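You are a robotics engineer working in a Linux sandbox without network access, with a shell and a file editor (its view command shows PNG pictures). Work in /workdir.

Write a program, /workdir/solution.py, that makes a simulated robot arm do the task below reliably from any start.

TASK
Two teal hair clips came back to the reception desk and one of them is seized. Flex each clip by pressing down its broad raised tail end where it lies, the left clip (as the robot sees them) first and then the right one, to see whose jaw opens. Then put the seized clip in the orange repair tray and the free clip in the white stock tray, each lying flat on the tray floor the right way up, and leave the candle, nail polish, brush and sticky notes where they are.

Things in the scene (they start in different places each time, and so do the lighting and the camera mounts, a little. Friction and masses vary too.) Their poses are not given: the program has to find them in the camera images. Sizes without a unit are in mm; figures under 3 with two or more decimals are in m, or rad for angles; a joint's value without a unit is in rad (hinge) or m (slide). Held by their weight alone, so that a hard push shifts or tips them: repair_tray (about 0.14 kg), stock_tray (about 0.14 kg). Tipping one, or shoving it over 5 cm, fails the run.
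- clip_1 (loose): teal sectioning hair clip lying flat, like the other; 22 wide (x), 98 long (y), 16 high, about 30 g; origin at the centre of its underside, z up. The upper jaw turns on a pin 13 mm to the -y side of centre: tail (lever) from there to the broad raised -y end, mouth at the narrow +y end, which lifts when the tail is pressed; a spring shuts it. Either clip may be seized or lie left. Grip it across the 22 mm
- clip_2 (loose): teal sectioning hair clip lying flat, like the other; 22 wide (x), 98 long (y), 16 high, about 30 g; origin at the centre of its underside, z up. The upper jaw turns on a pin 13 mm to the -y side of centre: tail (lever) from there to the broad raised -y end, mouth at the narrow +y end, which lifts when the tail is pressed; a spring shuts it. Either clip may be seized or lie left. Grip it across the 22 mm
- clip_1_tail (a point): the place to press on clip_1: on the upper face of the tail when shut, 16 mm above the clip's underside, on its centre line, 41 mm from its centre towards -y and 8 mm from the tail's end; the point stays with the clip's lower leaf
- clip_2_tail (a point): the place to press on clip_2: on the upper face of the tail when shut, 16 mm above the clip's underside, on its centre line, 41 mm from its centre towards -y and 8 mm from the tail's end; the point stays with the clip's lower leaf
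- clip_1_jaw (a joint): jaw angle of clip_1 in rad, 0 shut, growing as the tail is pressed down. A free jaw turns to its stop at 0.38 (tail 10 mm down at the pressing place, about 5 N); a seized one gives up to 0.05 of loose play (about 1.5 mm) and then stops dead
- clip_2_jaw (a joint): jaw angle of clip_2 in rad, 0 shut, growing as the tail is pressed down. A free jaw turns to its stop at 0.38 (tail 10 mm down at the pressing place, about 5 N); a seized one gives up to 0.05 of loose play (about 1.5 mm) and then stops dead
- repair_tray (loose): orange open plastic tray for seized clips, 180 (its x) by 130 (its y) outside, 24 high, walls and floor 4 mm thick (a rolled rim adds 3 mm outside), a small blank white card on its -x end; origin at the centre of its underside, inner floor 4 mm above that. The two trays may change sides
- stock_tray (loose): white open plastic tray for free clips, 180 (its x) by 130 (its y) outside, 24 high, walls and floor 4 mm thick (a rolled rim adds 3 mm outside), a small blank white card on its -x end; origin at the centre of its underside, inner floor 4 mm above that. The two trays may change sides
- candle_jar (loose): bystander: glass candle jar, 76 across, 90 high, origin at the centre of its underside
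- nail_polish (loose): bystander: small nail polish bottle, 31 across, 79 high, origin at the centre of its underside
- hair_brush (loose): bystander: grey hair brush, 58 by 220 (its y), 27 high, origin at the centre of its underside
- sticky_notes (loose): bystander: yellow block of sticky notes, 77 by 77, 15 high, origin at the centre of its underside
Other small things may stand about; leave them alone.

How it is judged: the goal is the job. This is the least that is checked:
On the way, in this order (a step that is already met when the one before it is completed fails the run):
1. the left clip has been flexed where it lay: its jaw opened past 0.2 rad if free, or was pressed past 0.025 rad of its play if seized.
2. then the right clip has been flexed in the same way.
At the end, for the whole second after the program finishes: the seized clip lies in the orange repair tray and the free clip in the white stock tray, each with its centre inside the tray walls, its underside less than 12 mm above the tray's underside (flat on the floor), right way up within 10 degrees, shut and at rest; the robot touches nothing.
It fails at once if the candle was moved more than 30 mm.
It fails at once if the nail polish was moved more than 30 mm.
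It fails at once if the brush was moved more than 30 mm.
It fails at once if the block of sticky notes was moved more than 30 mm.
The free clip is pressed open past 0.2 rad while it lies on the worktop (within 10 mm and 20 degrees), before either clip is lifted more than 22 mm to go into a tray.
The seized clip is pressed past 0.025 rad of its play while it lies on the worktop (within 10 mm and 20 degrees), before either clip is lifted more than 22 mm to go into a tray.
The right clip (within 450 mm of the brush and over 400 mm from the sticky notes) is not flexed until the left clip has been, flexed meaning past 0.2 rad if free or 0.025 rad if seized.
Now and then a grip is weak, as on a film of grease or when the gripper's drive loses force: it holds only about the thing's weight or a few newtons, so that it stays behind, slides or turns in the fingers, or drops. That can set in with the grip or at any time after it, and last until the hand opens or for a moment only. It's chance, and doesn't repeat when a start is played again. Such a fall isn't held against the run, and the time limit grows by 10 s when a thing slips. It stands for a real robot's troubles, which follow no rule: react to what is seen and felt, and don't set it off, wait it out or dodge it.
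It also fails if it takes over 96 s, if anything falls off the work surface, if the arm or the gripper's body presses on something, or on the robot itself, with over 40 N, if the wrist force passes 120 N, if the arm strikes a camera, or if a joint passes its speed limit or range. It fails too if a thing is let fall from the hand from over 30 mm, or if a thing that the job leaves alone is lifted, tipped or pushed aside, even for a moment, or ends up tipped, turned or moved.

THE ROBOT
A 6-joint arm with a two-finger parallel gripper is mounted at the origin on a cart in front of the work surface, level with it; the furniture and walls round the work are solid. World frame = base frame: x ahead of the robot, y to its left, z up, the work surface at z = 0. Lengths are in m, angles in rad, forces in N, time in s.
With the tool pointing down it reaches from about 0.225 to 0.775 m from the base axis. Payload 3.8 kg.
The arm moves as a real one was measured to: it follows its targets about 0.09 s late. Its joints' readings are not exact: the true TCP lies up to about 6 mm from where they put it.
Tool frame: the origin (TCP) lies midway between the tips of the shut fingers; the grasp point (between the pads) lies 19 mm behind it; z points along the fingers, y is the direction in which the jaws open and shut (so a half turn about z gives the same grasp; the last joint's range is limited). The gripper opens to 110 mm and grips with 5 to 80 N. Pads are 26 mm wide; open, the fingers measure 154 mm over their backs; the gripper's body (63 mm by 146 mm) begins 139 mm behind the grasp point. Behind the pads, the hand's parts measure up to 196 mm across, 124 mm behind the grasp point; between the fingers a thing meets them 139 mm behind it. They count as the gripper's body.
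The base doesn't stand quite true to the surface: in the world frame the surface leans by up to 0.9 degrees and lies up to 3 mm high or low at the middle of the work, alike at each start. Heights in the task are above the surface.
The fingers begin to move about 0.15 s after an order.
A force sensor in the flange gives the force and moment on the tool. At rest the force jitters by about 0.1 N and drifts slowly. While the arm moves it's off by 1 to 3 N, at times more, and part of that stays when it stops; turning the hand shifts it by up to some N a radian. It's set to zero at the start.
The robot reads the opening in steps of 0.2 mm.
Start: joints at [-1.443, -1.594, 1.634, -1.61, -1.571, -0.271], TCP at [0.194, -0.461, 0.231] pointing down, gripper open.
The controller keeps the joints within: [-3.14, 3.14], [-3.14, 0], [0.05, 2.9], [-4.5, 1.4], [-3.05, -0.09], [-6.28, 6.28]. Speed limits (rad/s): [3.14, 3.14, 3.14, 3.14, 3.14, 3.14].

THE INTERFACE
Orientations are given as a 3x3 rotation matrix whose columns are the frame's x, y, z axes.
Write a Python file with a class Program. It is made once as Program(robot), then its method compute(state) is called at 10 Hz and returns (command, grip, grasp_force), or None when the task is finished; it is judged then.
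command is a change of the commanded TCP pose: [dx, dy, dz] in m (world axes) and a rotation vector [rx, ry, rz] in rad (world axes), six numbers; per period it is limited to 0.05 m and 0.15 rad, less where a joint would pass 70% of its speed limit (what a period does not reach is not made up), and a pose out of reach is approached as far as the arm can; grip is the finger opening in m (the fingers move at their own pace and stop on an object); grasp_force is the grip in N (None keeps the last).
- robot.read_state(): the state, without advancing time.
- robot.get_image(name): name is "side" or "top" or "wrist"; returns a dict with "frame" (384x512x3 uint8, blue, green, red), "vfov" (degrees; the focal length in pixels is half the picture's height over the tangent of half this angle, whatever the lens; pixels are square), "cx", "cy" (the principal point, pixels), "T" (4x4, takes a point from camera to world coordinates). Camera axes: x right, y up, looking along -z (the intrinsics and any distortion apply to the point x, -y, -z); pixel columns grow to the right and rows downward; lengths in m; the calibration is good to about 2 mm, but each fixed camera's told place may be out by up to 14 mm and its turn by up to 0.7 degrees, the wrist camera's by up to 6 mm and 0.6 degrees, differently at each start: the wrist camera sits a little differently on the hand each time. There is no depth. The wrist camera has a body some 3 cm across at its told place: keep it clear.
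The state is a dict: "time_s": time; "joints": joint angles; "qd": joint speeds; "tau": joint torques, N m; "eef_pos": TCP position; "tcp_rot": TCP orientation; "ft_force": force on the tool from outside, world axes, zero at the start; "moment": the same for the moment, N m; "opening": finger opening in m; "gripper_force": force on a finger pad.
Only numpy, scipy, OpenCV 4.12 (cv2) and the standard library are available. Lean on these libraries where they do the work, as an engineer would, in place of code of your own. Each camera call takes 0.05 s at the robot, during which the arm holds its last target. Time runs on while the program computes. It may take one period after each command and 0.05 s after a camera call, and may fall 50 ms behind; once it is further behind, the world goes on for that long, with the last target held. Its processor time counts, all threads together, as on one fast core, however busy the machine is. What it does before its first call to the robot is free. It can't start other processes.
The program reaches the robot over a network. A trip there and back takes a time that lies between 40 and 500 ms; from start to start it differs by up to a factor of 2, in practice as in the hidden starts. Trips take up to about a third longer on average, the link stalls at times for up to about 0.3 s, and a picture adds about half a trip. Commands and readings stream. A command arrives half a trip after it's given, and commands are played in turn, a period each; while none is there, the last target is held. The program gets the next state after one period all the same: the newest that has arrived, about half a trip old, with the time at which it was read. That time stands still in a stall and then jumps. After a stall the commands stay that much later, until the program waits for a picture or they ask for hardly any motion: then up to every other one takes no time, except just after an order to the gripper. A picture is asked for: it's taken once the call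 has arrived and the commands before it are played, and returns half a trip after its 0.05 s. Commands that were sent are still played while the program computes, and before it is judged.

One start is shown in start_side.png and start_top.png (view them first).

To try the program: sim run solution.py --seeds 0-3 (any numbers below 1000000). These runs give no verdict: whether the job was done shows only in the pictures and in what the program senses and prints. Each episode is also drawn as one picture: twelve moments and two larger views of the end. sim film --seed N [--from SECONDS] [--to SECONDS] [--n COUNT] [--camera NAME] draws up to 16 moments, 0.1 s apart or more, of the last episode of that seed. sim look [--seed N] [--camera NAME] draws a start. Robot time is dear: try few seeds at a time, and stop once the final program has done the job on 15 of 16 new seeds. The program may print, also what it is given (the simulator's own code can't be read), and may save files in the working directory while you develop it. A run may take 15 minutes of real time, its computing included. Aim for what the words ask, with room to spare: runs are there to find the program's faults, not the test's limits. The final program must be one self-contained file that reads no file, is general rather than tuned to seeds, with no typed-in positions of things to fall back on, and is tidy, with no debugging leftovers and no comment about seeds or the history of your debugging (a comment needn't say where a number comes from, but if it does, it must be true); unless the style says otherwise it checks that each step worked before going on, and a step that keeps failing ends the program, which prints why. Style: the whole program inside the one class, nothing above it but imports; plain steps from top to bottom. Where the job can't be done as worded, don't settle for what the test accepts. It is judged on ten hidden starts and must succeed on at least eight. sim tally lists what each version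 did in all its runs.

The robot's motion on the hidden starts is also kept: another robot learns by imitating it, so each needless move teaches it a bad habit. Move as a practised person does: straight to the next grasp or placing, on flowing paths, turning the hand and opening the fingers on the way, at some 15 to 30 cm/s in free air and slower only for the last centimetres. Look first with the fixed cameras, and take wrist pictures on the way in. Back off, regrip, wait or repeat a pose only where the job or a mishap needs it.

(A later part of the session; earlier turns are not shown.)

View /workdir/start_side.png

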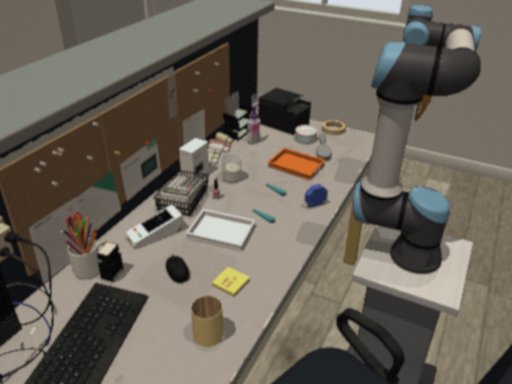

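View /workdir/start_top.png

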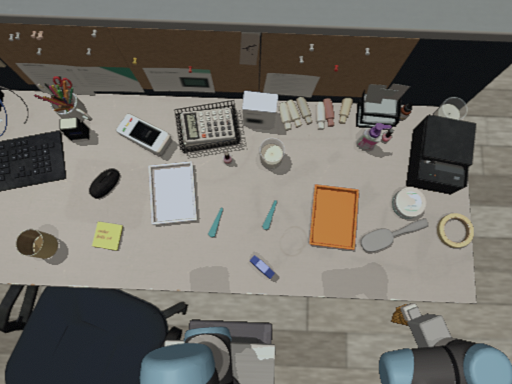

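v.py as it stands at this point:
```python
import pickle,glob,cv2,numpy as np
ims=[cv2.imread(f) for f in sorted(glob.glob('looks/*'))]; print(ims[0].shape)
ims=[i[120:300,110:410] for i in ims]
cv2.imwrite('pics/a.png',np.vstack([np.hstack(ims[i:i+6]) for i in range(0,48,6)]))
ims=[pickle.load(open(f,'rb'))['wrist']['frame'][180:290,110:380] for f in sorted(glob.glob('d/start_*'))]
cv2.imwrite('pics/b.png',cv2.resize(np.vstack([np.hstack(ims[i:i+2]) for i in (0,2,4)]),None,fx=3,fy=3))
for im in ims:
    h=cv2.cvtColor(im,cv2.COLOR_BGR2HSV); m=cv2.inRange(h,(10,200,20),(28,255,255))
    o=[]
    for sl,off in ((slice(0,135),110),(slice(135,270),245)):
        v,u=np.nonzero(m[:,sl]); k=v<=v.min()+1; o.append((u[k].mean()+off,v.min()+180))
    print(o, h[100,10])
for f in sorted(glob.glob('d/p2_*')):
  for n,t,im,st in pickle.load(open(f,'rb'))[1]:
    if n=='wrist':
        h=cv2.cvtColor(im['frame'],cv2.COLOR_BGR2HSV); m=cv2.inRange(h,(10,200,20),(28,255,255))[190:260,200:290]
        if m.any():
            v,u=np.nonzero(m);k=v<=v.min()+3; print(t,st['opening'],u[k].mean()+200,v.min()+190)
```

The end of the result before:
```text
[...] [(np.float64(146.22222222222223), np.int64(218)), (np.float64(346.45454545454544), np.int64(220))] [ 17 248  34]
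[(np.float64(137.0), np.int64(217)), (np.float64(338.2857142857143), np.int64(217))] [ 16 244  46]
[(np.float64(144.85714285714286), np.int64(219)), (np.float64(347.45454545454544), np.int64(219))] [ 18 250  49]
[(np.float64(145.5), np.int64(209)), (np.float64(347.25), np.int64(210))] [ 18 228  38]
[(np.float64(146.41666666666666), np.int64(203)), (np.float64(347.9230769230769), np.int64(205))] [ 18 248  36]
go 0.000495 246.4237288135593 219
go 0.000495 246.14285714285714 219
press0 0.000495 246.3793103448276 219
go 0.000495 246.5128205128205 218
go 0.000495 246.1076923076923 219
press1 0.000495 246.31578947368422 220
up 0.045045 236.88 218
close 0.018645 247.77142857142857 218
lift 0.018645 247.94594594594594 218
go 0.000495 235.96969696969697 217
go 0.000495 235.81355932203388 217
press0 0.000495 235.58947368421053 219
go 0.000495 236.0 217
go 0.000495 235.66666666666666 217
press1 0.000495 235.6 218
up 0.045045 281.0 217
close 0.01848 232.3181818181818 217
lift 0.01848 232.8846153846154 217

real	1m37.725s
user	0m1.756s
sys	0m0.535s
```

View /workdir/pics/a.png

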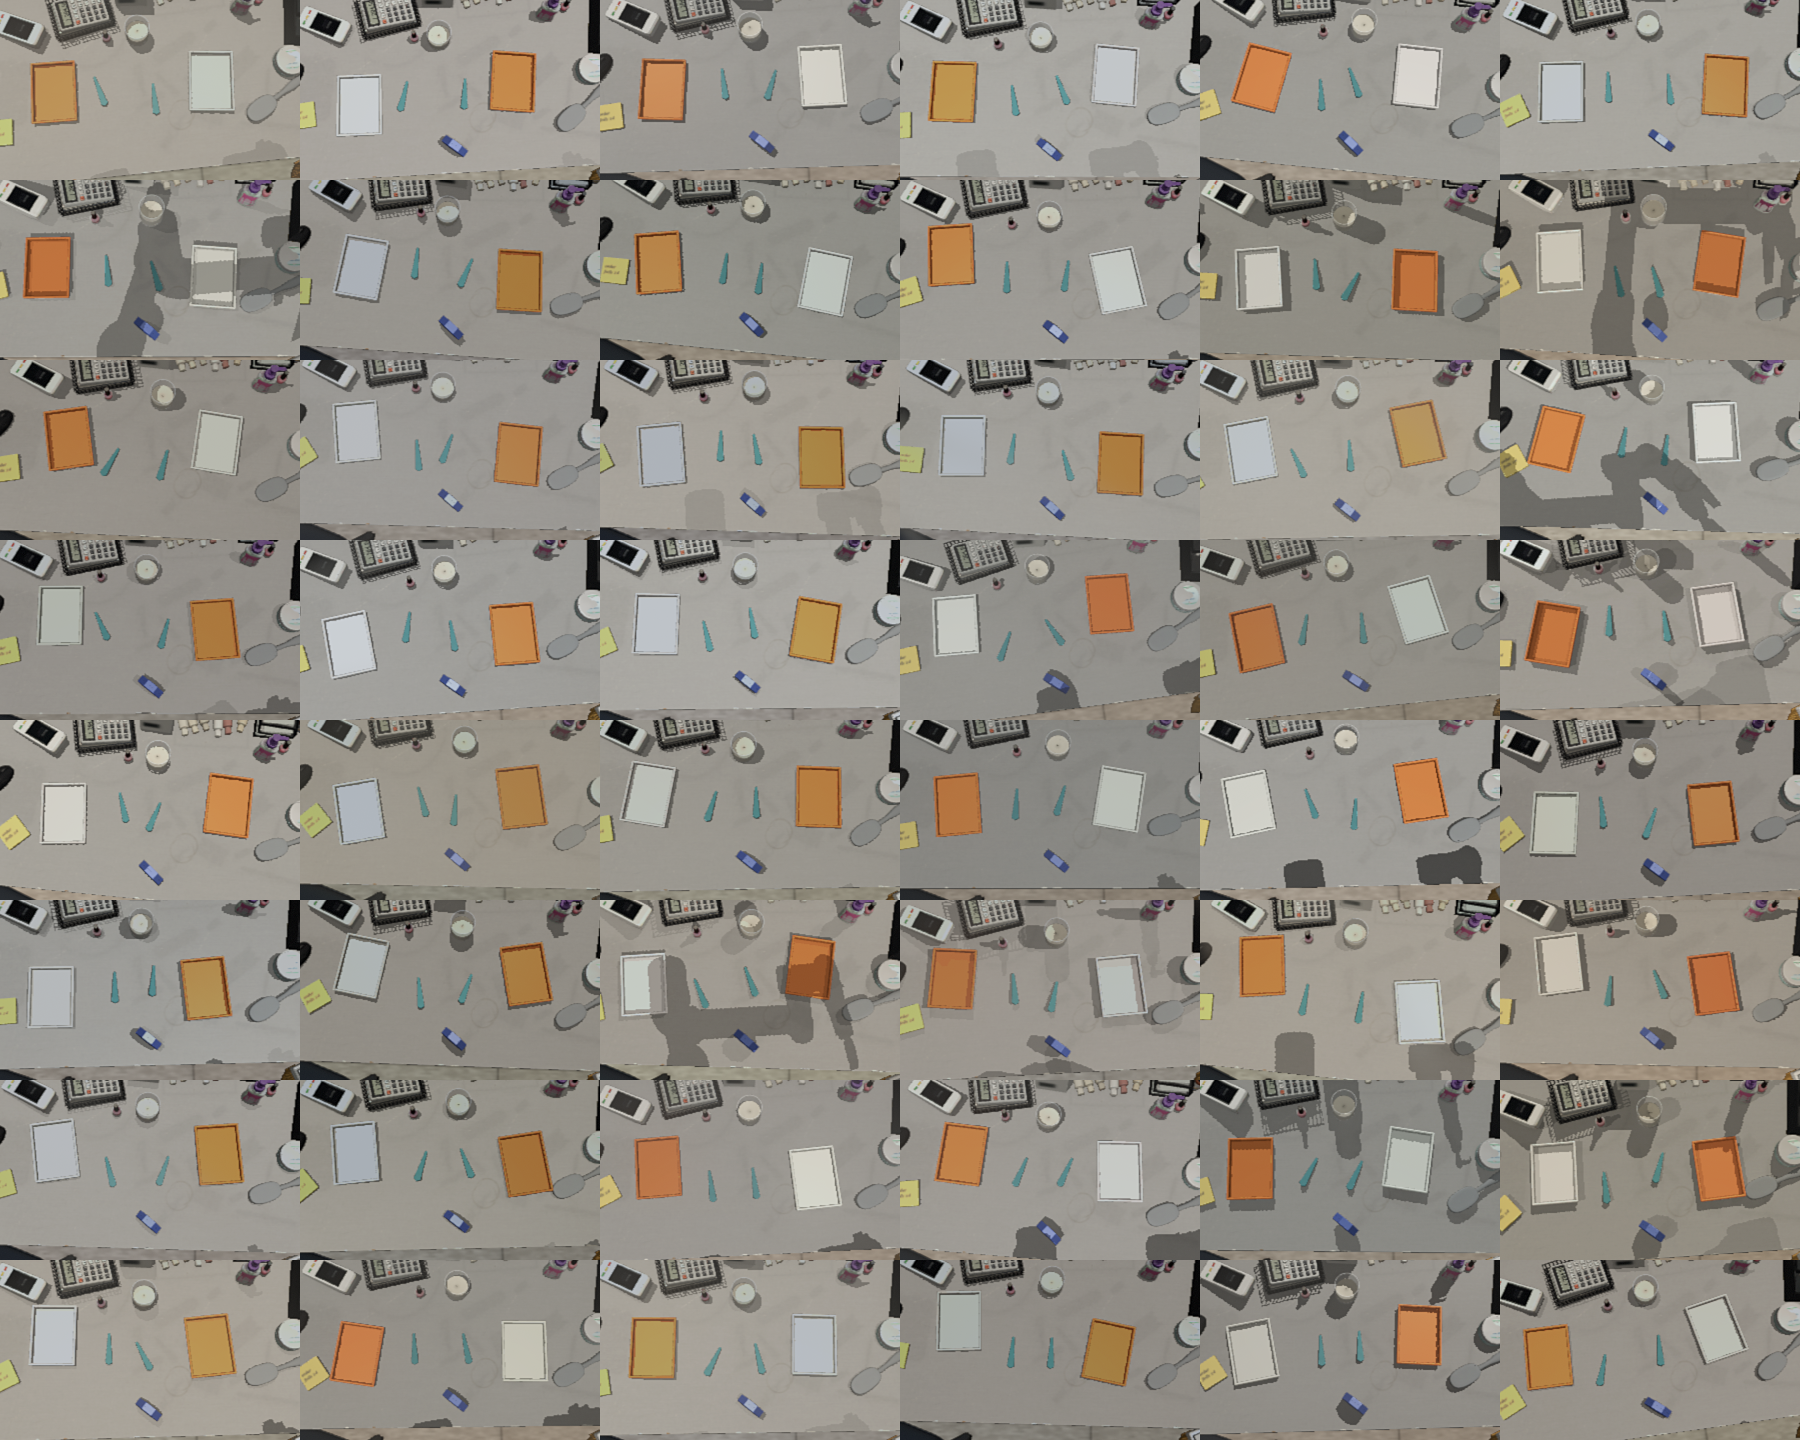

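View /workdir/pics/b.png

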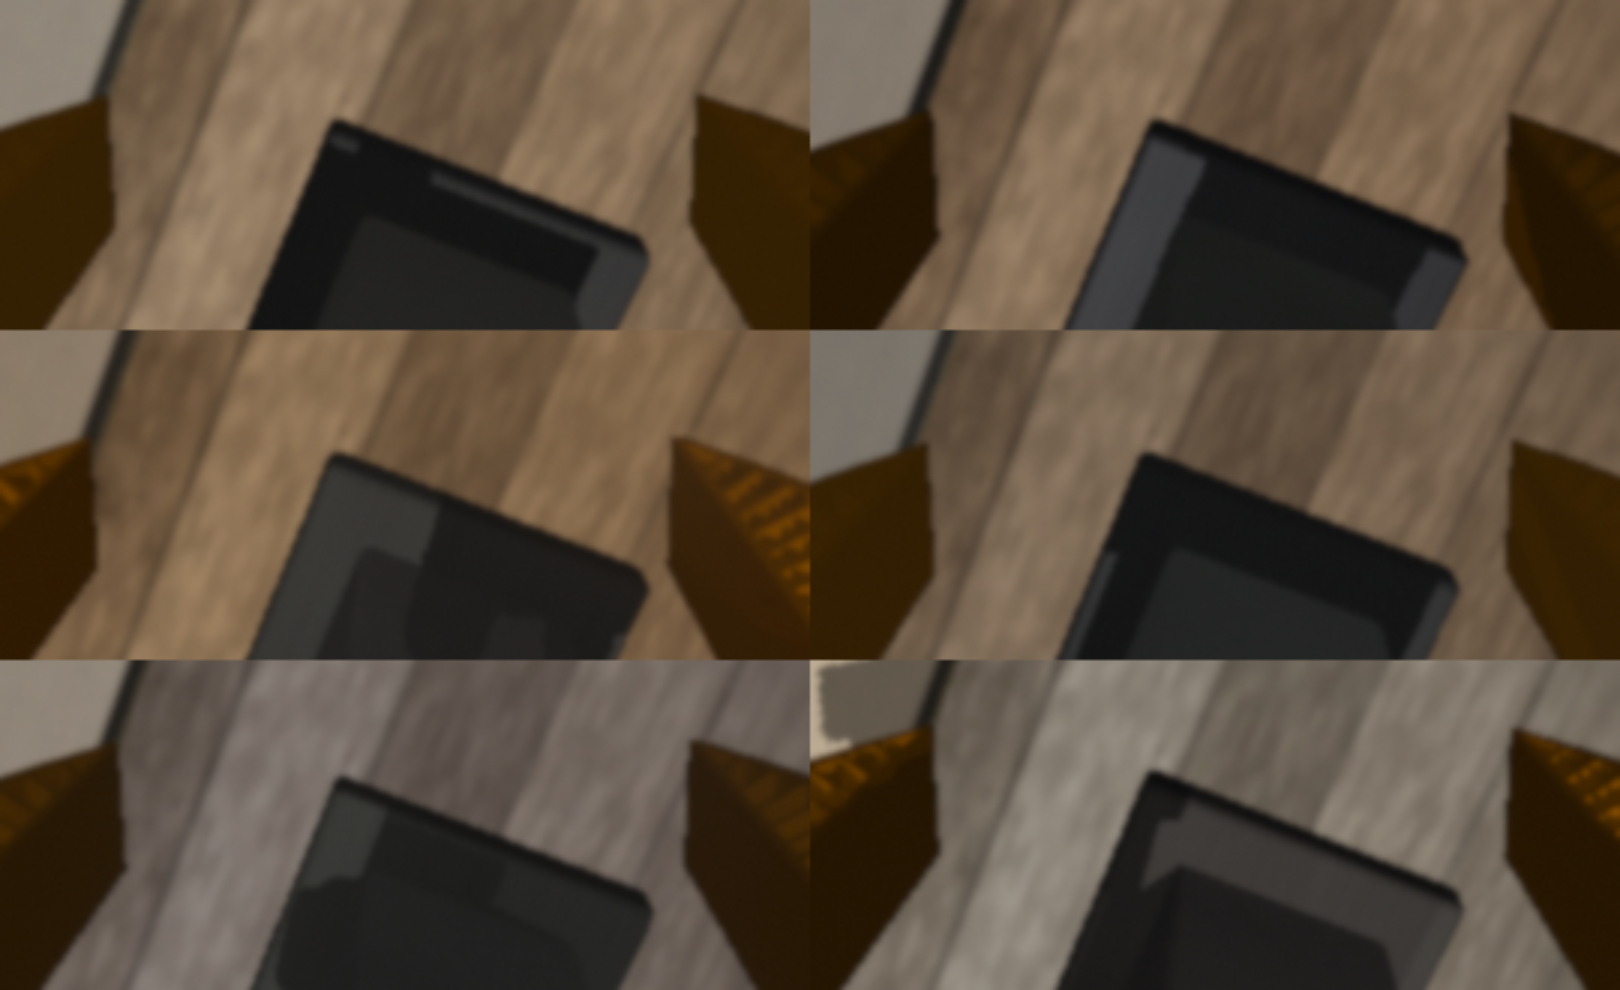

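```bash
cd /workdir; cat > solution.py <<'E'
from types import SimpleNamespace

import cv2
import numpy as np
from scipy.interpolate import BPoly


class Program:
    """Flex two hair clips, then put the seized one and the free one in their trays.

    The steps are generators that yield one command per period; job() lists them in order.
    The hand always points down, so its pose is (x, y, z, yaw), yaw being the direction from
    the fingertips to the wrist camera. Lengths are in m, angles in rad, forces in N.
    """

    PERIOD = 0.1
    SPEED, ACCEL, BRAKE = 0.28, 0.7, 0.45
    TURN_LEVER = 0.2              # path length that one radian of yaw counts for
    REACH = (0.225, 0.775)
    TRIES = 4

    CLIP_LENGTH, TAIL_HEIGHT, MOUTH_HEIGHT = 0.098, 0.016, 0.004
    PRESS_AT, GRIP_AT = -0.041, -0.010    # along the clip, from its centre towards its mouth
    SPRING = 500.0                # N/m of a free tail
    PLAY_DEPTH = 0.004            # a seized tail stops short of this
    OPEN_DEPTH = 0.007            # a tail this far down has opened its jaw
    FULL_DEPTH = 0.010

    TRAY_OUTSIDE, TRAY_INSIDE = (0.186, 0.136), (0.172, 0.122)
    TRAY_HEIGHT, TRAY_FLOOR = 0.024, 0.004

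    TIP_EDGE = 0.011              # from the TCP to the fingertips' edge on the camera's side
    TIP_GAP = 0.0025              # fingertips above the underside of a gripped clip
    OPENING, GRIP_FORCE = 0.038, 20.0
    LOOK_HEIGHT, LOOK_BACK = 0.13, 0.055

    def __init__(self, robot):
        self.robot = robot
        self.state = None
        self.pose = None                  # the commanded pose
        self.grip = 0.0
        self.camera_shift = np.zeros(3)   # true minus told place of the wrist camera, its axes
        self.touches = []                 # points of the worktop, found by touching the tails
        self.steps = self.job()

    def compute(self, state):
        self.state = state
        try:
            return next(self.steps, None)
        except RuntimeError as reason:
            print(f"Stopped: {reason}")
            return None

    # ---------------------------------------------------------------- the job

    def job(self):
        tool_x = self.state["tcp_rot"][:, 0]
        self.pose = np.r_[self.state["eef_pos"], np.arctan2(-tool_x[1], -tool_x[0])]

        # 1. Find the clips and the trays from above.
        rough, repair_tray, stock_tray = self.survey()

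        # 2. On the way in, locate both clips closely; that corrects the trays' places too.
        left, right = yield from self.locate_both(rough)
        error = (left.centre + right.centre - rough[0].centre - rough[1].centre) / 2
        repair_tray.centre += error
        stock_tray.centre += error

        # 3. Flex the left clip, then the right one.
        left_free = yield from self.flex(left, right, "left")
        right_free = yield from self.flex(right, left, "right")
        if left_free == right_free:
            raise RuntimeError(f"both clips feel {'free' if left_free else 'seized'}")

        # 4. Put them away, beginning with the one under the hand.
        right_tray, left_tray = (stock_tray, repair_tray) if right_free else (repair_tray, stock_tray)
        smooth = yield from self.put_away(right, left, right_tray, look_first=False)
        yield from self.put_away(left, right, left_tray, look_first=not smooth)

        # 5. Lift the hand clear.
        yield from self.glide([self.pose + [0, 0, 0.08, 0]])
        print("Done.")

    def survey(self):
        """The two clips (left first) and the two trays, as the top camera sees them."""
        for _ in range(self.TRIES):
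            image = self.robot.get_image("top")
            clips = sorted(self.find_clips(image, 0.0), key=lambda clip: -clip.centre[1])
            saturation = cv2.cvtColor(image["frame"], cv2.COLOR_BGR2HSV)[..., 1]
            whiteness = 150 * np.log(image["frame"].min(axis=2) + 10.0)
            repair_tray = self.find_tray(image, saturation, "repair tray")
            stock_tray = self.find_tray(image, whiteness, "stock tray")
            if len(clips) == 2 and repair_tray and stock_tray:
                return clips, repair_tray, stock_tray
        raise RuntimeError("the top camera does not show two clips and two trays")

    def locate_both(self, rough):
        """Shut the fingers on the way to a point between the clips and look at both."""
        middle = (rough[0].centre + rough[1].centre) / 2
        across = rough[0].centre - rough[1].centre
        yaw = self.hand_yaw(np.arctan2(-across[0], across[1]), middle)
        for attempt in range(self.TRIES):
            image = yield from self.look(middle, yaw, attempt)
            if not self.calibrate_wrist(image):
                continue
            seen = self.find_clips(image, 0.0, self.camera_shift)
            clips = [self.nearest(seen, clip.centre, 0.045) for clip in rough]
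            if all(clips) and clips[0] is not clips[1]:
                return clips
        raise RuntimeError("the wrist camera does not show both clips and the fingertips")

    def flex(self, clip, other, name):
        """Press the clip's tail with the shut fingertips. True if its jaw opens."""
        for attempt in range(self.TRIES):
            if attempt:
                yield from self.find_again(clip, other, clip.centre)
            spot = self.along(clip, self.PRESS_AT)
            expected = self.surface(spot) + self.TAIL_HEIGHT
            doubt = 0.005 if self.touches else 0.010
            yield from self.arc(np.r_[spot, expected + doubt, self.hand_yaw(clip.heading, spot)], 0.05)
            top, travel = yield from self.press(expected - doubt)
            if top is None or self.PLAY_DEPTH < travel < self.OPEN_DEPTH:
                continue
            self.touches.append(np.r_[spot, top - self.TAIL_HEIGHT])
            free = travel >= self.OPEN_DEPTH
            print(f"The {name} clip is {'free' if free else 'seized'}: its tail gave {travel * 1000:.1f} mm.")
            return free
        raise RuntimeError(f"pressing the {name} clip gives no clear answer")

    def press(self, lowest):
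        """Feel down to the tail and push until it stops dead or is fully down.

        Returns the height of the first touch (None if there was none) and the travel from there.
        The target is never far ahead of the last reading, which bounds the force despite delays.
        """
        start = last_clear = self.pose[2]
        top, depth, rest = None, 0.0, self.state["ft_force"][2]
        for _ in range(100):
            z = min(self.state["eef_pos"][2], start)
            if z == start:
                rest = self.state["ft_force"][2]
            # The pads share the load and read it far more finely than the wrist does.
            load = max(2 * self.state["gripper_force"], self.state["ft_force"][2] - rest - 2.5)
            if top is None and load > 0.3:
                top = min(z + load / self.SPRING, last_clear)
            if top is None:
                if z < lowest:
                    break
                last_clear = z
                yield self.creep(z - 0.003, 0.0012)
                continue
            depth = top - z
            if load > 4.0 + self.SPRING * depth or depth > self.FULL_DEPTH - 0.0015:
                return top, depth
            if depth < self.PLAY_DEPTH - 0.001:
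                yield self.creep(z - 0.0018, 0.0008)
            else:
                yield self.creep(max(z - 0.005, top - self.FULL_DEPTH), 0.002)
        return None, depth

    def put_away(self, clip, other, tray, look_first):
        """Move the clip into the tray, fetching it again if it slips. True if nothing went wrong."""
        last_known = clip.centre
        for attempt in range(self.TRIES + 1):
            if attempt or look_first:
                yield from self.find_again(clip, other, last_known)
                if self.lies_in(clip, tray):
                    print(f"The clip lies in the {tray.name}.")
                    return False
            if attempt == self.TRIES:
                break
            if not (yield from self.pick(clip, wary=attempt > 0)):
                print("The grip missed; trying again.")
                last_known = clip.centre
                continue
            carried = yield from self.carry(clip, tray)
            last_known = self.state["eef_pos"][:2]
            if not carried:
                print("The clip slipped out of the fingers; fetching it.")
                continue
            if (yield from self.release(clip, tray)):
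                print(f"The clip lies in the {tray.name}.")
                return attempt == 0
            print("The clip does not lie properly; looking again.")
        raise RuntimeError(f"the clip could not be laid flat in the {tray.name}")

    def pick(self, clip, wary):
        """Grip the clip across its width. Wary: it may lie by a tray wall, so feel the way down."""
        spot = self.along(clip, self.GRIP_AT)
        height = self.surface(spot) + self.TIP_GAP
        goal = np.r_[spot, height + (self.TRAY_HEIGHT if wary else 0), self.hand_yaw(clip.heading, spot)]
        hop = np.linalg.norm(spot - self.pose[:2]) < 0.05
        tail_top = self.surface(self.pose[:2]) + self.TAIL_HEIGHT
        for _ in (path := self.arc(goal, 0.042 if hop else 0.07)):
            pass
        return path

E
python3 - <<'E'
s=open('/workdir/solution.py').read()
s=s[:s.index("    def pick(")]
s+='''    def pick(self, clip, wary):
        """Grip the clip across its width. Wary: it may lie by a tray wall, so feel the way down."""
        spot = self.along(clip, self.GRIP_AT)
        height = self.surface(spot) + self.TIP_GAP
        goal = np.r_[spot, height + (self.TRAY_HEIGHT if wary else 0), self.hand_yaw(clip.heading, spot)]
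        hop = np.linalg.norm(spot - self.pose[:2]) < 0.05
        yield from self.arc(goal, 0.042 if hop else 0.07, opening=self.OPENING)
        if wary and (yield from self.lower(height, 0.004)):
            yield from self.glide([np.r_[spot, self.state["eef_pos"][2] + self.TIP_GAP, goal[3]]])
        self.grip = 0.0
        for _ in range(20):
            yield self.command(self.pose)
            opening = self.state["opening"]
            if opening < 0.7 * self.OPENING and self.state["gripper_force"] > 0.1 or not self.holding():
                return self.holding()
        return False

    def carry(self, clip, tray):
        """Carry the clip to the middle of the tray and down onto its floor. False if it is lost."""
        yaw = self.hand_yaw(tray.heading, tray.centre)
        heading = clip.heading + yaw - self.pose[3]
        spot = tray.centre + self.GRIP_AT * self.direction(heading)
        height = self.surface(spot) + self.TRAY_FLOOR + self.TIP_GAP
        yield from self.arc(np.r_[spot, height + 0.003, yaw], 0.075, only_while=self.holding)
        if self.holding():
            yield from self.lower(height - 0.003, 0.0018)
        return self.holding()

    def release(self, clip, tray):
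        """Open the fingers and look between them. True if the clip lies properly in the tray."""
        self.grip = self.OPENING
        for _ in range(3):
            yield self.command(self.pose)
        image = self.robot.get_image("wrist")
        floor = self.surface(tray.centre) + self.TRAY_FLOOR
        seen = self.nearest(self.find_clips(image, floor, self.camera_shift), tray.centre, 0.06)
        if seen:
            vars(clip).update(vars(seen))
        return bool(seen) and self.lies_in(clip, tray)

    def find_again(self, clip, other, place):
        """Look down on a place and update the clip's pose, passing over the other clip."""
        yaw = self.hand_yaw(self.pose[3], place)
        for attempt in range(self.TRIES):
            image = yield from self.look(place, yaw, attempt)
            seen = self.find_clips(image, self.surface(place), self.camera_shift)
            skip = self.nearest(seen, other.centre, 0.02)
            found = self.nearest([each for each in seen if each is not skip], place, 0.3)
            if found:
                vars(clip).update(vars(found))
                return
        raise RuntimeError("a clip is nowhere to be seen")

    def look(self, place, yaw, attempt):
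        """A wrist picture of a place, from higher up with every attempt."""
        spot = place - self.LOOK_BACK * self.direction(yaw)
        yield from self.arc(np.r_[spot, self.LOOK_HEIGHT + 0.04 * attempt, yaw], 0.09)
        yield self.command(self.pose)
        return self.robot.get_image("wrist")

    def holding(self):
        return self.state["opening"] > 0.004

    def lies_in(self, clip, tray):
        """Whether the clip shows its broad face and has both ends inside the tray's walls."""
        axes = np.array([self.direction(tray.heading), self.direction(tray.heading + np.pi / 2)])
        ends = np.array([self.along(clip, side * self.CLIP_LENGTH / 2) for side in (-1, 1)])
        inside = np.abs((ends - tray.centre) @ axes.T) < np.array(self.TRAY_INSIDE) / 2 - 0.005
        return inside.all() and clip.width > 0.018

    # ---------------------------------------------------------------- moving

    def command(self, pose):
        """The command that takes the target to this pose in one period."""
        step = pose - self.pose
        self.pose = np.array(pose)
        return np.r_[step[:3], 0, 0, step[3]], self.grip, self.GRIP_FORCE

    def creep(self, height, largest_step):
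        """One small step down towards a height, never up."""
        return self.command(self.pose - [0, 0, np.clip(self.pose[2] - height, 0, largest_step), 0])

    def lower(self, lowest, lead):
        """Feel down to a height, the target at most `lead` ahead. True if something was met."""
        start, rest = self.pose[2], self.state["ft_force"][2]
        for _ in range(60):
            z = min(self.state["eef_pos"][2], start)
            if z == start:
                rest = self.state["ft_force"][2]
            if self.state["ft_force"][2] - rest > 2.0:
                return True
            if z < lowest + 0.0005:
                break
            yield self.creep(max(z - lead, lowest), lead / 3)
        return False

    def arc(self, goal, clearance, **options):
        """One flowing move, which leaves and arrives vertically where it is below the clearance."""
        ends = []
        for pose in (self.pose, goal):
            rise = max(self.surface(pose[:2]) + clearance - pose[2], 0.0)
            ends.append([pose + [0, 0, share * rise, 0] for share in (0, 0.7, 1.15)])
        yield from self.glide(ends[0][1:] + ends[1][::-1], **options)

    def glide(self, points, opening=None, only_while=lambda: True):
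        """Follow the Bezier curve from the present pose by these control points.

        The fingers take the opening once they are above the clips; if only_while() turns false,
        the hand brakes and the move ends there.
        """
        curve = BPoly(np.array([self.pose, *points])[:, None], [0, 1])(np.linspace(0, 1, 400))
        pieces = np.linalg.norm(np.diff(curve, axis=0) * [1, 1, 1, self.TURN_LEVER], axis=1)
        done = np.cumsum(pieces) - pieces / 2
        to_go = np.maximum(pieces.sum() - done, 0)
        speed = np.minimum(np.sqrt(2 * np.minimum(self.ACCEL * done, self.BRAKE * to_go)), self.SPEED)
        if curve[-1, 2] < self.LOOK_HEIGHT / 2:
            speed = np.minimum(speed, 0.02 + 4.0 * to_go)
        times = np.r_[0, np.cumsum(pieces / np.maximum(speed, 1e-3))]
        step = np.zeros(4)
        for time in np.linspace(0, times[-1], int(np.ceil(times[-1] / self.PERIOD)) + 1)[1:]:
            if not only_while():
                for share in (0.6, 0.25):
                    yield self.command(self.pose + share * step)
                return
            pose = np.array([np.interp(time, times, column) for column in curve.T])
            if opening is not None and pose[2] > self.surface(pose[:2]) + self.TAIL_HEIGHT:
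                self.grip = opening
            step = pose - self.pose
            yield self.command(pose)

    # ---------------------------------------------------------------- seeing

    def find_clips(self, image, surface, shift=np.zeros(3)):
        """Teal shapes of a clip's size within reach; a heading points from tail to mouth."""
        blue, green, red = cv2.split(image["frame"].astype(np.float32))
        teal = (np.minimum(blue, green) - red) / (green + 10)
        count, labels, stats, _ = cv2.connectedComponentsWithStats((teal > 0.14).astype(np.uint8))
        clips = []
        for label in range(1, count):
            left, top, columns, rows, area = stats[label]
            if area < 40 or min(left, top, teal.shape[1] - left - columns, teal.shape[0] - top - rows) == 0:
                continue
            v, u = np.nonzero(labels == label)
            core = teal[v, u] > 0.5 * np.percentile(teal[v, u], 80)
            pixels = np.c_[u, v][core]
            heights = np.full(len(pixels), (self.TAIL_HEIGHT + self.MOUTH_HEIGHT) / 2)
            for _ in range(2):    # the second pass allows for the slope from tail to mouth
                points = self.back_project(image, pixels, surface + heights, shift)
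                mean = points.mean(axis=0)
                axes = np.linalg.svd(points - mean, full_matrices=False)[2]
                if np.mean(((points - mean) @ axes[0]) ** 3) < 0:    # the narrow end is the long one
                    axes = -axes
                along, across = axes @ (points - mean).T
                heights = np.interp(along, [along.min(), along.max()], [self.TAIL_HEIGHT, self.MOUTH_HEIGHT])
            centre = mean + axes[0] * (along.min() + along.max()) / 2
            if (0.85 < np.ptp(along) / self.CLIP_LENGTH < 1.12 and 0.008 < np.ptp(across) < 0.034
                    and self.REACH[0] < np.linalg.norm(centre) < self.REACH[1]):
                heading = np.arctan2(axes[0, 1], axes[0, 0])
                clips.append(SimpleNamespace(centre=centre, heading=heading, width=np.ptp(across)))
        return clips

    def find_tray(self, image, channel, name):
        """The tray-sized rectangle within reach round which the channel best steps up inwards."""
        cell = 0.004
        x, y = np.mgrid[0:self.REACH[1]:cell, -self.REACH[1]:self.REACH[1]:cell]
        u, v = self.project(image, np.dstack([x, y, np.full_like(x, self.TRAY_HEIGHT)]))
        plan = cv2.remap(channel.astype(np.float32), u.astype(np.float32), v.astype(np.float32),
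                         cv2.INTER_LINEAR, borderMode=cv2.BORDER_REPLICATE)
        slope = np.array(np.gradient(cv2.GaussianBlur(plan, (0, 0), 0.8)))
        slope /= np.linalg.norm(slope, axis=0) + 3.0    # a faint edge counts nearly as a strong one
        # Summed over a rectangle, this is the slope that crosses its outline inwards.
        inflow = -np.gradient(slope[0], axis=0) - np.gradient(slope[1], axis=1)
        size = np.array(self.TRAY_OUTSIDE) / cell
        offsets = np.mgrid[-30:31, -30:31].transpose(1, 2, 0)
        best, tray = 0.35, None
        for heading in np.radians(np.arange(-90, 90, 4)):
            axes = np.array([self.direction(heading), self.direction(heading + np.pi / 2)])
            shape = np.clip(size / 2 + 0.5 - np.abs(offsets @ axes.T), 0, 1).prod(axis=2)
            score = cv2.filter2D(inflow, -1, shape.astype(np.float32)) / (2 * size.sum())
            score[np.hypot(x, y) > self.REACH[1]] = 0
            peak = np.unravel_index(score.argmax(), score.shape)
            if score[peak] > best:
                best = score[peak]
                tray = SimpleNamespace(name=name, centre=np.array([x[peak], y[peak]]), heading=heading, score=best)
        return tray

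    def calibrate_wrist(self, image):
        """Correct the wrist camera's place by where the shut fingertips appear. True if they do."""
        state = self.robot.read_state()
        tip = state["eef_pos"] - self.TIP_EDGE * state["tcp_rot"][:, 0]
        u, v = self.project(image, tip)
        left, top = int(u) - 30, int(v) - 25
        window = cv2.cvtColor(image["frame"][top:top + 55, left:left + 60], cv2.COLOR_BGR2HSV)
        fingers = cv2.inRange(window, (5, 160, 10), (30, 255, 255))
        rows, columns = np.nonzero(cv2.morphologyEx(fingers, cv2.MORPH_OPEN, np.ones((3, 3))))
        if len(rows) < 100 or rows.min() == 0:
            return False
        seen = np.array([left + columns[rows <= rows.min() + 4].mean(), top + rows.min()])
        distance = (image["T"][:3, 3] - tip) @ image["T"][:3, 2]
        self.camera_shift[:2] = (seen - [u, v]) * [-1, 1] * distance / self.focal(image)
        return True

    # ---------------------------------------------------------------- geometry

    @staticmethod
    def focal(image):
        return image["frame"].shape[0] / 2 / np.tan(np.radians(image["vfov"]) / 2)

    def project(self, image, points):
        """The pixel columns and rows of world points."""
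        local = (points - image["T"][:3, 3]) @ image["T"][:3, :3]
        scale = self.focal(image) / -local[..., 2]
        return image["cx"] + scale * local[..., 0], image["cy"] - scale * local[..., 1]

    def back_project(self, image, pixels, heights, shift):
        """The world x, y at which the pixels' rays reach the given heights."""
        turn = image["T"][:3, :3]
        origin = image["T"][:3, 3] + turn @ shift
        flat = (pixels - [image["cx"], image["cy"]]) * [1, -1] / self.focal(image)
        rays = np.c_[flat, -np.ones(len(flat))] @ turn.T
        return origin[:2] + rays[:, :2] * ((heights - origin[2]) / rays[:, 2])[:, None]

    def surface(self, place):
        """The worktop's height at a place, from the touches so far."""
        if len(self.touches) < 2:
            return self.touches[0][2] if self.touches else 0.0
        first, span = self.touches[0], self.touches[1] - self.touches[0]
        return first[2] + span[2] * ((place - first[:2]) @ span[:2]) / (span[:2] @ span[:2])

    @staticmethod
    def direction(angle):
        return np.array([np.cos(angle), np.sin(angle)])

    def along(self, clip, distance):
        return clip.centre + distance * self.direction(clip.heading)

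    @staticmethod
    def hand_yaw(heading, place):
        """The heading or its opposite, whichever keeps the camera on the side away from the base."""
        outward = np.arctan2(place[1], place[0])
        return outward + (heading - outward + np.pi / 2) % np.pi - np.pi / 2

    @staticmethod
    def nearest(clips, place, within):
        near = [clip for clip in clips if np.linalg.norm(clip.centre - place) < within]
        return min(near, key=lambda clip: np.linalg.norm(clip.centre - place), default=None)
'''
open('/workdir/solution.py','w').write(s)
E
cat > tv.py <<'E'
import pickle,glob,cv2,numpy as np,time
from solution import Program
cv2.setNumThreads(1)
np.set_printoptions(precision=3,suppress=True,linewidth=200)
base=pickle.load(open(sorted(glob.glob('d/start_*'))[0],'rb'))['top']
class R:
    def get_image(s,n): return s.im
r=R();out=[]
for f in sorted(glob.glob('looks/*')):
    r.im=dict(base,frame=cv2.imread(f));p=Program(r);t=time.time();v=r.im['frame'].copy()
    try:
        cl,a,b=p.survey()
        print(f,'%.2fs'%(time.time()-t),np.array([a.score,b.score]),np.array([c.heading for c in cl]),np.array([c.width for c in cl]))
        for tr,col in((a,(0,0,255)),(b,(255,0,0))):
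            P=[np.r_[tr.centre+i*.093*p.direction(tr.heading)+j*.068*p.direction(tr.heading+np.pi/2),.024] for i,j in((1,1),(1,-1),(-1,-1),(-1,1))]
            cv2.polylines(v,[np.int32(np.round(np.c_[p.project(r.im,np.array(P))]))],True,col)
        for c in cl: cv2.circle(v,np.int32(np.round(p.project(r.im,np.r_[p.along(c,-.041),.016]))),2,(0,0,255),-1)
    except RuntimeError as e: print(f,e,len(p.find_clips(r.im,0)))
    out.append(v[120:300,110:410])
cv2.imwrite('pics/a.png',np.vstack([np.hstack(out[i:i+6]) for i in range(0,48,6)]))
for f in sorted(glob.glob('d/p2_*')):
  for n,t,im,st in pickle.load(open(f,'rb'))[1]:
    if n=='wrist': print(t,st['eef_pos'],p.find_clips(im,0.004))
E
python3 tv.py
```

View /workdir/pics/a.png

```text
looks/100.png 0.48s [0.892 0.638] [0.384 0.098] [0.019 0.017]
looks/101.png 0.51s [0.914 0.661] [-0.225 -0.067] [0.019 0.016]
looks/102.png 0.48s [0.909 0.649] [ 0.124 -0.323] [0.019 0.019]
looks/103.png 0.52s [0.921 0.687] [0.143 0.337] [0.019 0.02 ]
looks/104.png 0.54s [0.919 0.733] [0.052 0.31 ] [0.019 0.02 ]
looks/105.png 0.50s [0.916 0.678] [0.044 0.061] [0.019 0.019]
looks/106.png 0.49s [0.917 0.66 ] [0.088 0.271] [0.019 0.019]
looks/107.png 0.47s [0.909 0.625] [-0.112 -0.437] [0.019 0.018]
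looks/108.png 0.50s [0.905 0.733] [-0.156 -0.15 ] [0.02 0.02]
looks/109.png 0.50s [0.911 0.737] [ 0.006 -0.173] [0.018 0.019]
looks/110.png 0.50s [0.915 0.728] [ 0.053 -0.53 ] [0.019 0.019]
looks/111.png 0.50s [0.917 0.677] [0.219 0.249] [0.017 0.02 ]
looks/112.png 0.51s [0.921 0.704] [-0.534 -0.293] [0.019 0.019]
looks/113.png 0.51s [0.914 0.657] [ 0.078 -0.36 ] [0.016 0.019]
looks/114.png 0.49s [0.92  0.695] [-0.019  0.152] [0.019 0.02 ]
looks/115.png 0.51s [0.911 0.718] [-0.137  0.25 ] [0.019 0.02 ]
looks/116.png 0.49s [0.879 0.721] [0.464 0.042] [0.019 0.019]
looks/117.png 0.49s [0.918 0.702] [-0.165 -0.139] [0.02  0.018]
looks/118.png 0.53s [0.913 0.677] [ 0.42 -0.29] [0.019 0.019]
looks/119.png 0.47s [0.913 0.647] [-0.146  0.147] [0.019 0.019]
looks/120.png 0.47s [0.922 0.712] [0.239 0.147] [0.018 0.02 ]
looks/121.png 0.47s [0.912 0.693] [-0.339  0.581] [0.02  0.021]
looks/122.png 0.59s [0.908 0.657] [-0.167  0.069] [0.019 0.019]
looks/123.png 0.52s [0.926 0.614] [0.004 0.105] [0.018 0.02 ]
looks/124.png 0.53s [0.921 0.745] [ 0.217 -0.423] [0.018 0.019]
looks/125.png 0.53s [0.897 0.682] [ 0.267 -0.098] [0.018 0.017]
looks/126.png 0.56s [0.918 0.651] [-0.292 -0.012] [0.019 0.018]
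looks/127.png 0.53s [0.921 0.659] [-0.05  -0.311] [0.019 0.019]
looks/128.png 0.52s [0.906 0.671] [ 0.356 -0.088] [0.018 0.016]
looks/129.png 0.54s [0.905 0.634] [ 0.122 -0.369] [0.019 0.018]
looks/130.png 0.54s [0.917 0.698] [ 0.025 -0.064] [0.021 0.019]
looks/131.png 0.55s [0.921 0.601] [ 0.091 -0.382] [0.016 0.019]
looks/132.png 0.56s [0.921 0.631] [0.396 0.337] [0.019 0.018]
looks/133.png 0.51s [0.909 0.698] [ 0.088 -0.223] [0.019 0.02 ]
looks/134.png 0.53s [0.922 0.705] [-0.183 -0.182] [0.018 0.019]
looks/135.png 0.51s [0.92  0.669] [-0.107  0.344] [0.018 0.019]
looks/136.png 0.49s [0.92  0.649] [ 0.257 -0.357] [0.018 0.017]
looks/137.png 0.50s [0.906 0.691] [-0.31   0.336] [0.02  0.021]
looks/138.png 0.50s [0.907 0.737] [0.14  0.116] [0.018 0.019]
looks/139.png 0.51s [0.906 0.741] [-0.403 -0.457] [0.02  0.019]
looks/140.png 0.48s [0.917 0.611] [-0.494 -0.451] [0.021 0.02 ]
looks/141.png 0.49s [0.919 0.62 ] [ 0.106 -0.269] [0.019 0.017]
looks/142.png 0.48s [0.91  0.741] [-0.     0.464] [0.015 0.019]
looks/143.png 0.42s [0.91  0.689] [0.052 0.173] [0.016 0.019]
looks/144.png 0.49s [0.899 0.717] [-0.461  0.206] [0.02  0.019]
looks/145.png 0.50s [0.917 0.655] [-0.081 -0.068] [0.019 0.019]
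looks/146.png 0.48s [0.903 0.632] [0.048 0.033] [0.019 0.019]
looks/147.png 0.49s [0.923 0.566] [-0.165  0.059] [0.021 0.019]
 [ 0.194 -0.461  0.231] []
go [0.496 0.04  0.09 ] [namespace(centre=array([ 0.534, -0.139]), heading=np.float64(-0.17864146557116076), width=np.float64(0.02657336232837935)), namespace(centre=array([0.529, 0.033]), heading=np.float64(-0.152671022797815), width=np.float64(0.01971138734672631))]
go [0.487 0.04  0.028] [namespace(centre=array([0.533, 0.032]), heading=np.float64(-0.15390687608447787), width=np.float64(0.019613549377950852))]
press0 [0.488 0.04  0.014] []
go [ 0.499 -0.135  0.09 ] [namespace(centre=array([ 0.533, -0.142]), heading=np.float64(-0.13363072051332872), width=np.float64(0.020359177391453258)), namespace(centre=array([0.525, 0.032]), heading=np.float64(-0.10797504997327743), width=np.float64(0.026631082581818226))]
go [ 0.491 -0.136  0.028] [namespace(centre=array([ 0.537, -0.143]), heading=np.float64(-0.1341931147686053), width=np.float64(0.01962218403640361))]
press1 [ 0.492 -0.136  0.008] []
up [ 0.52 -0.14  0.04] [namespace(centre=array([ 0.533, -0.142]), heading=np.float64(-0.13217457171011768), width=np.float64(0.020613566607556942))]
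close [ 0.52  -0.14   0.006] [namespace(centre=array([ 0.533, -0.143]), heading=np.float64(-0.13222535048598463), width=np.float64(0.02018687353881215))]
lift [ 0.52  -0.14   0.026] [namespace(centre=array([ 0.527, -0.142]), heading=np.float64(-0.13289055561436927), width=np.float64(0.022129971614659114))]
 [ 0.194 -0.461  0.231] []
go [0.454 0.046 0.09 ] [namespace(centre=array([0.504, 0.017]), heading=np.float64(-0.43044310034321204), width=np.float64(0.019347883865889613))]
go [0.465 0.035 0.028] [namespace(centre=array([0.507, 0.015]), heading=np.float64(-0.41536827494523154), width=np.float64(0.019585167907399132))]
press0 [0.467 0.035 0.005] []
go [ 0.487 -0.081  0.09 ] [namespace(centre=array([ 0.539, -0.104]), heading=np.float64(-0.2351177728450509), width=np.float64(0.0200256229491481)), namespace(centre=array([0.502, 0.015]), heading=np.float64(-0.4121029612317816), width=np.float64(0.02226624988688619))]
go [ 0.497 -0.094  0.028] [namespace(centre=array([ 0.542, -0.106]), heading=np.float64(-0.21891661714381944), width=np.float64(0.019588249364186364)), namespace(centre=array([0.502, 0.014]), heading=np.float64(-0.41253299882264494), width=np.float64(0.02375356906342469))]
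press1 [ 0.498 -0.095  0.016] [namespace(centre=array([ 0.545, -0.106]), heading=np.float64(-0.21768812244322922), width=np.float64(0.019074148263840466)), namespace(centre=array([0.502, 0.013]), heading=np.float64(-0.41474419168342386), width=np.float64(0.02407235273492677))]
up [ 0.526 -0.101  0.04 ] [namespace(centre=array([ 0.539, -0.105]), heading=np.float64(-0.23007897966271632), width=np.float64(0.020556827108227226))]
close [ 0.526 -0.101  0.006] [namespace(centre=array([ 0.541, -0.101]), heading=np.float64(-0.25902721742200074), width=np.float64(0.01797938330779633))]
lift [ 0.526 -0.101  0.026] [namespace(centre=array([ 0.536, -0.099]), heading=np.float64(-0.25867795560025963), width=np.float64(0.01975128900608626))]
```

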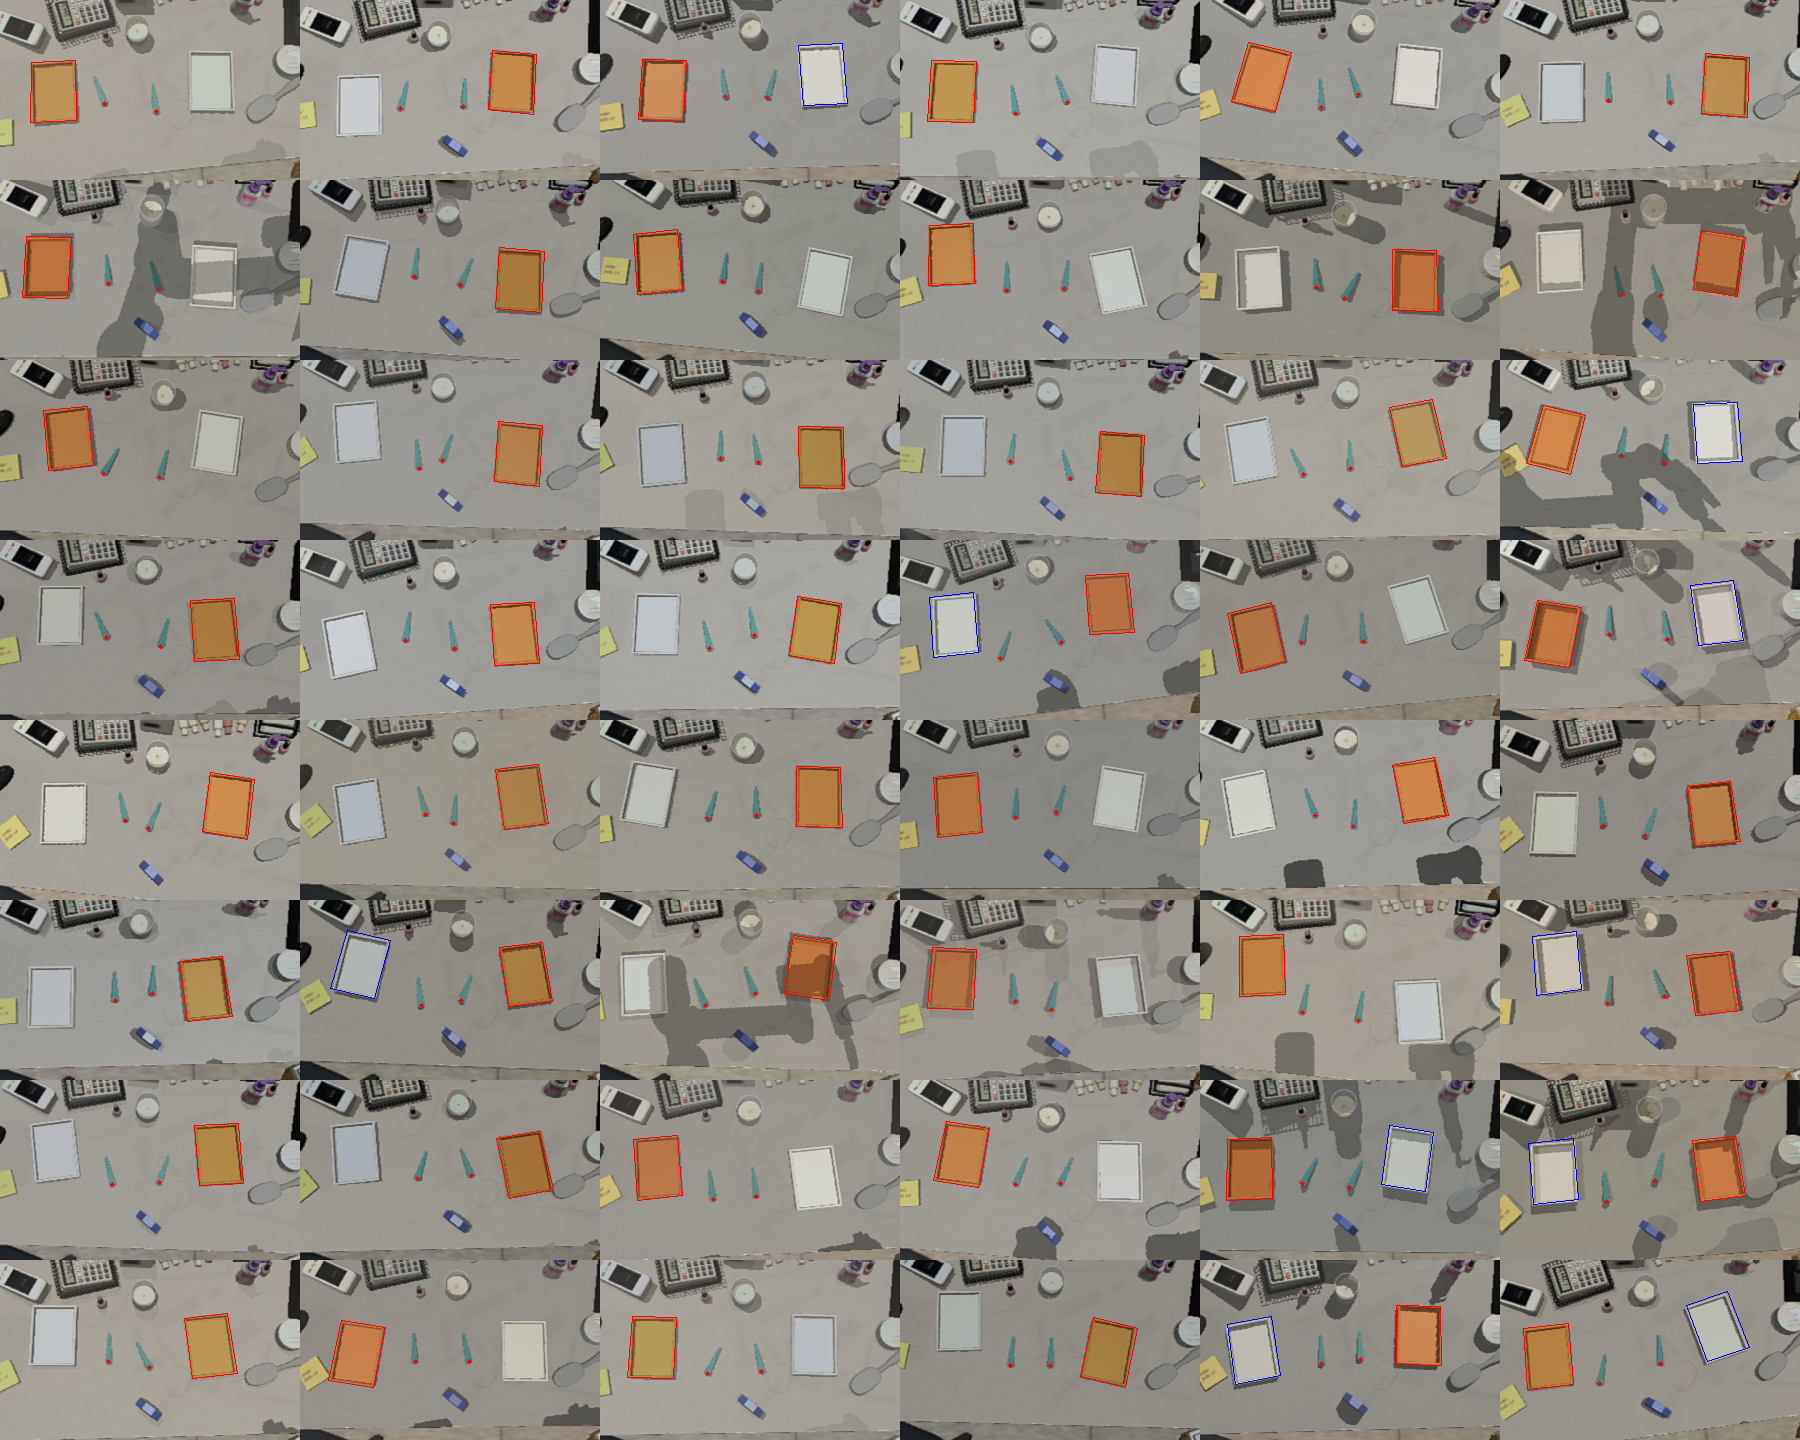

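```bash
cd /workdir; python3 - <<'E'
s=open('solution.py').read()
a=s.index("            pixels = np.c_[u, v][core]"); b=s.index("            centre = mean + axes[0]")
s=s[:a]+'''            points = self.back_project(image, np.c_[u, v][core], surface + self.TAIL_HEIGHT / 2, shift)
            mean = points.mean(axis=0)
            axes = np.linalg.svd(points - mean, full_matrices=False)[2]
            if np.mean(((points - mean) @ axes[0]) ** 3) < 0:    # the shape tapers towards the mouth
                axes = -axes
            along, across = axes @ (points - mean).T
'''+s[b:]
s=s.replace("CLIP_LENGTH, TAIL_HEIGHT, MOUTH_HEIGHT = 0.098, 0.016, 0.004","CLIP_LENGTH, TAIL_HEIGHT = 0.098, 0.016")
s=s.replace("pixels, heights, shift","pixels, height, shift").replace("the given heights","a height").replace("((heights - origin","((height - origin")
open('solution.py','w').write(s)
E
sed -i 's/np.array(\[c.heading for c in cl\]),np.array(\[c.width for c in cl\])/b.centre/' tv.py; python3 tv.py | head -12
```

```text
looks/100.png 0.52s [0.892 0.638] [0.    0.101]
looks/101.png 0.52s [0.914 0.661] [ 0.    -0.775]
looks/102.png 0.52s [0.909 0.649] [ 0.572 -0.331]
looks/103.png 0.50s [0.921 0.687] [0.012 0.141]
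looks/104.png 0.52s [0.919 0.733] [ 0.    -0.775]
looks/105.png 0.53s [0.916 0.678] [0.    0.093]
looks/106.png 0.51s [0.917 0.66 ] [0.    0.181]
looks/107.png 0.50s [0.909 0.625] [ 0.    -0.551]
looks/108.png 0.50s [0.905 0.733] [ 0.    -0.775]
looks/109.png 0.51s [0.911 0.737] [0.    0.113]
looks/110.png 0.53s [0.915 0.728] [0.    0.173]
looks/111.png 0.49s [0.917 0.677] [0.008 0.145]
```

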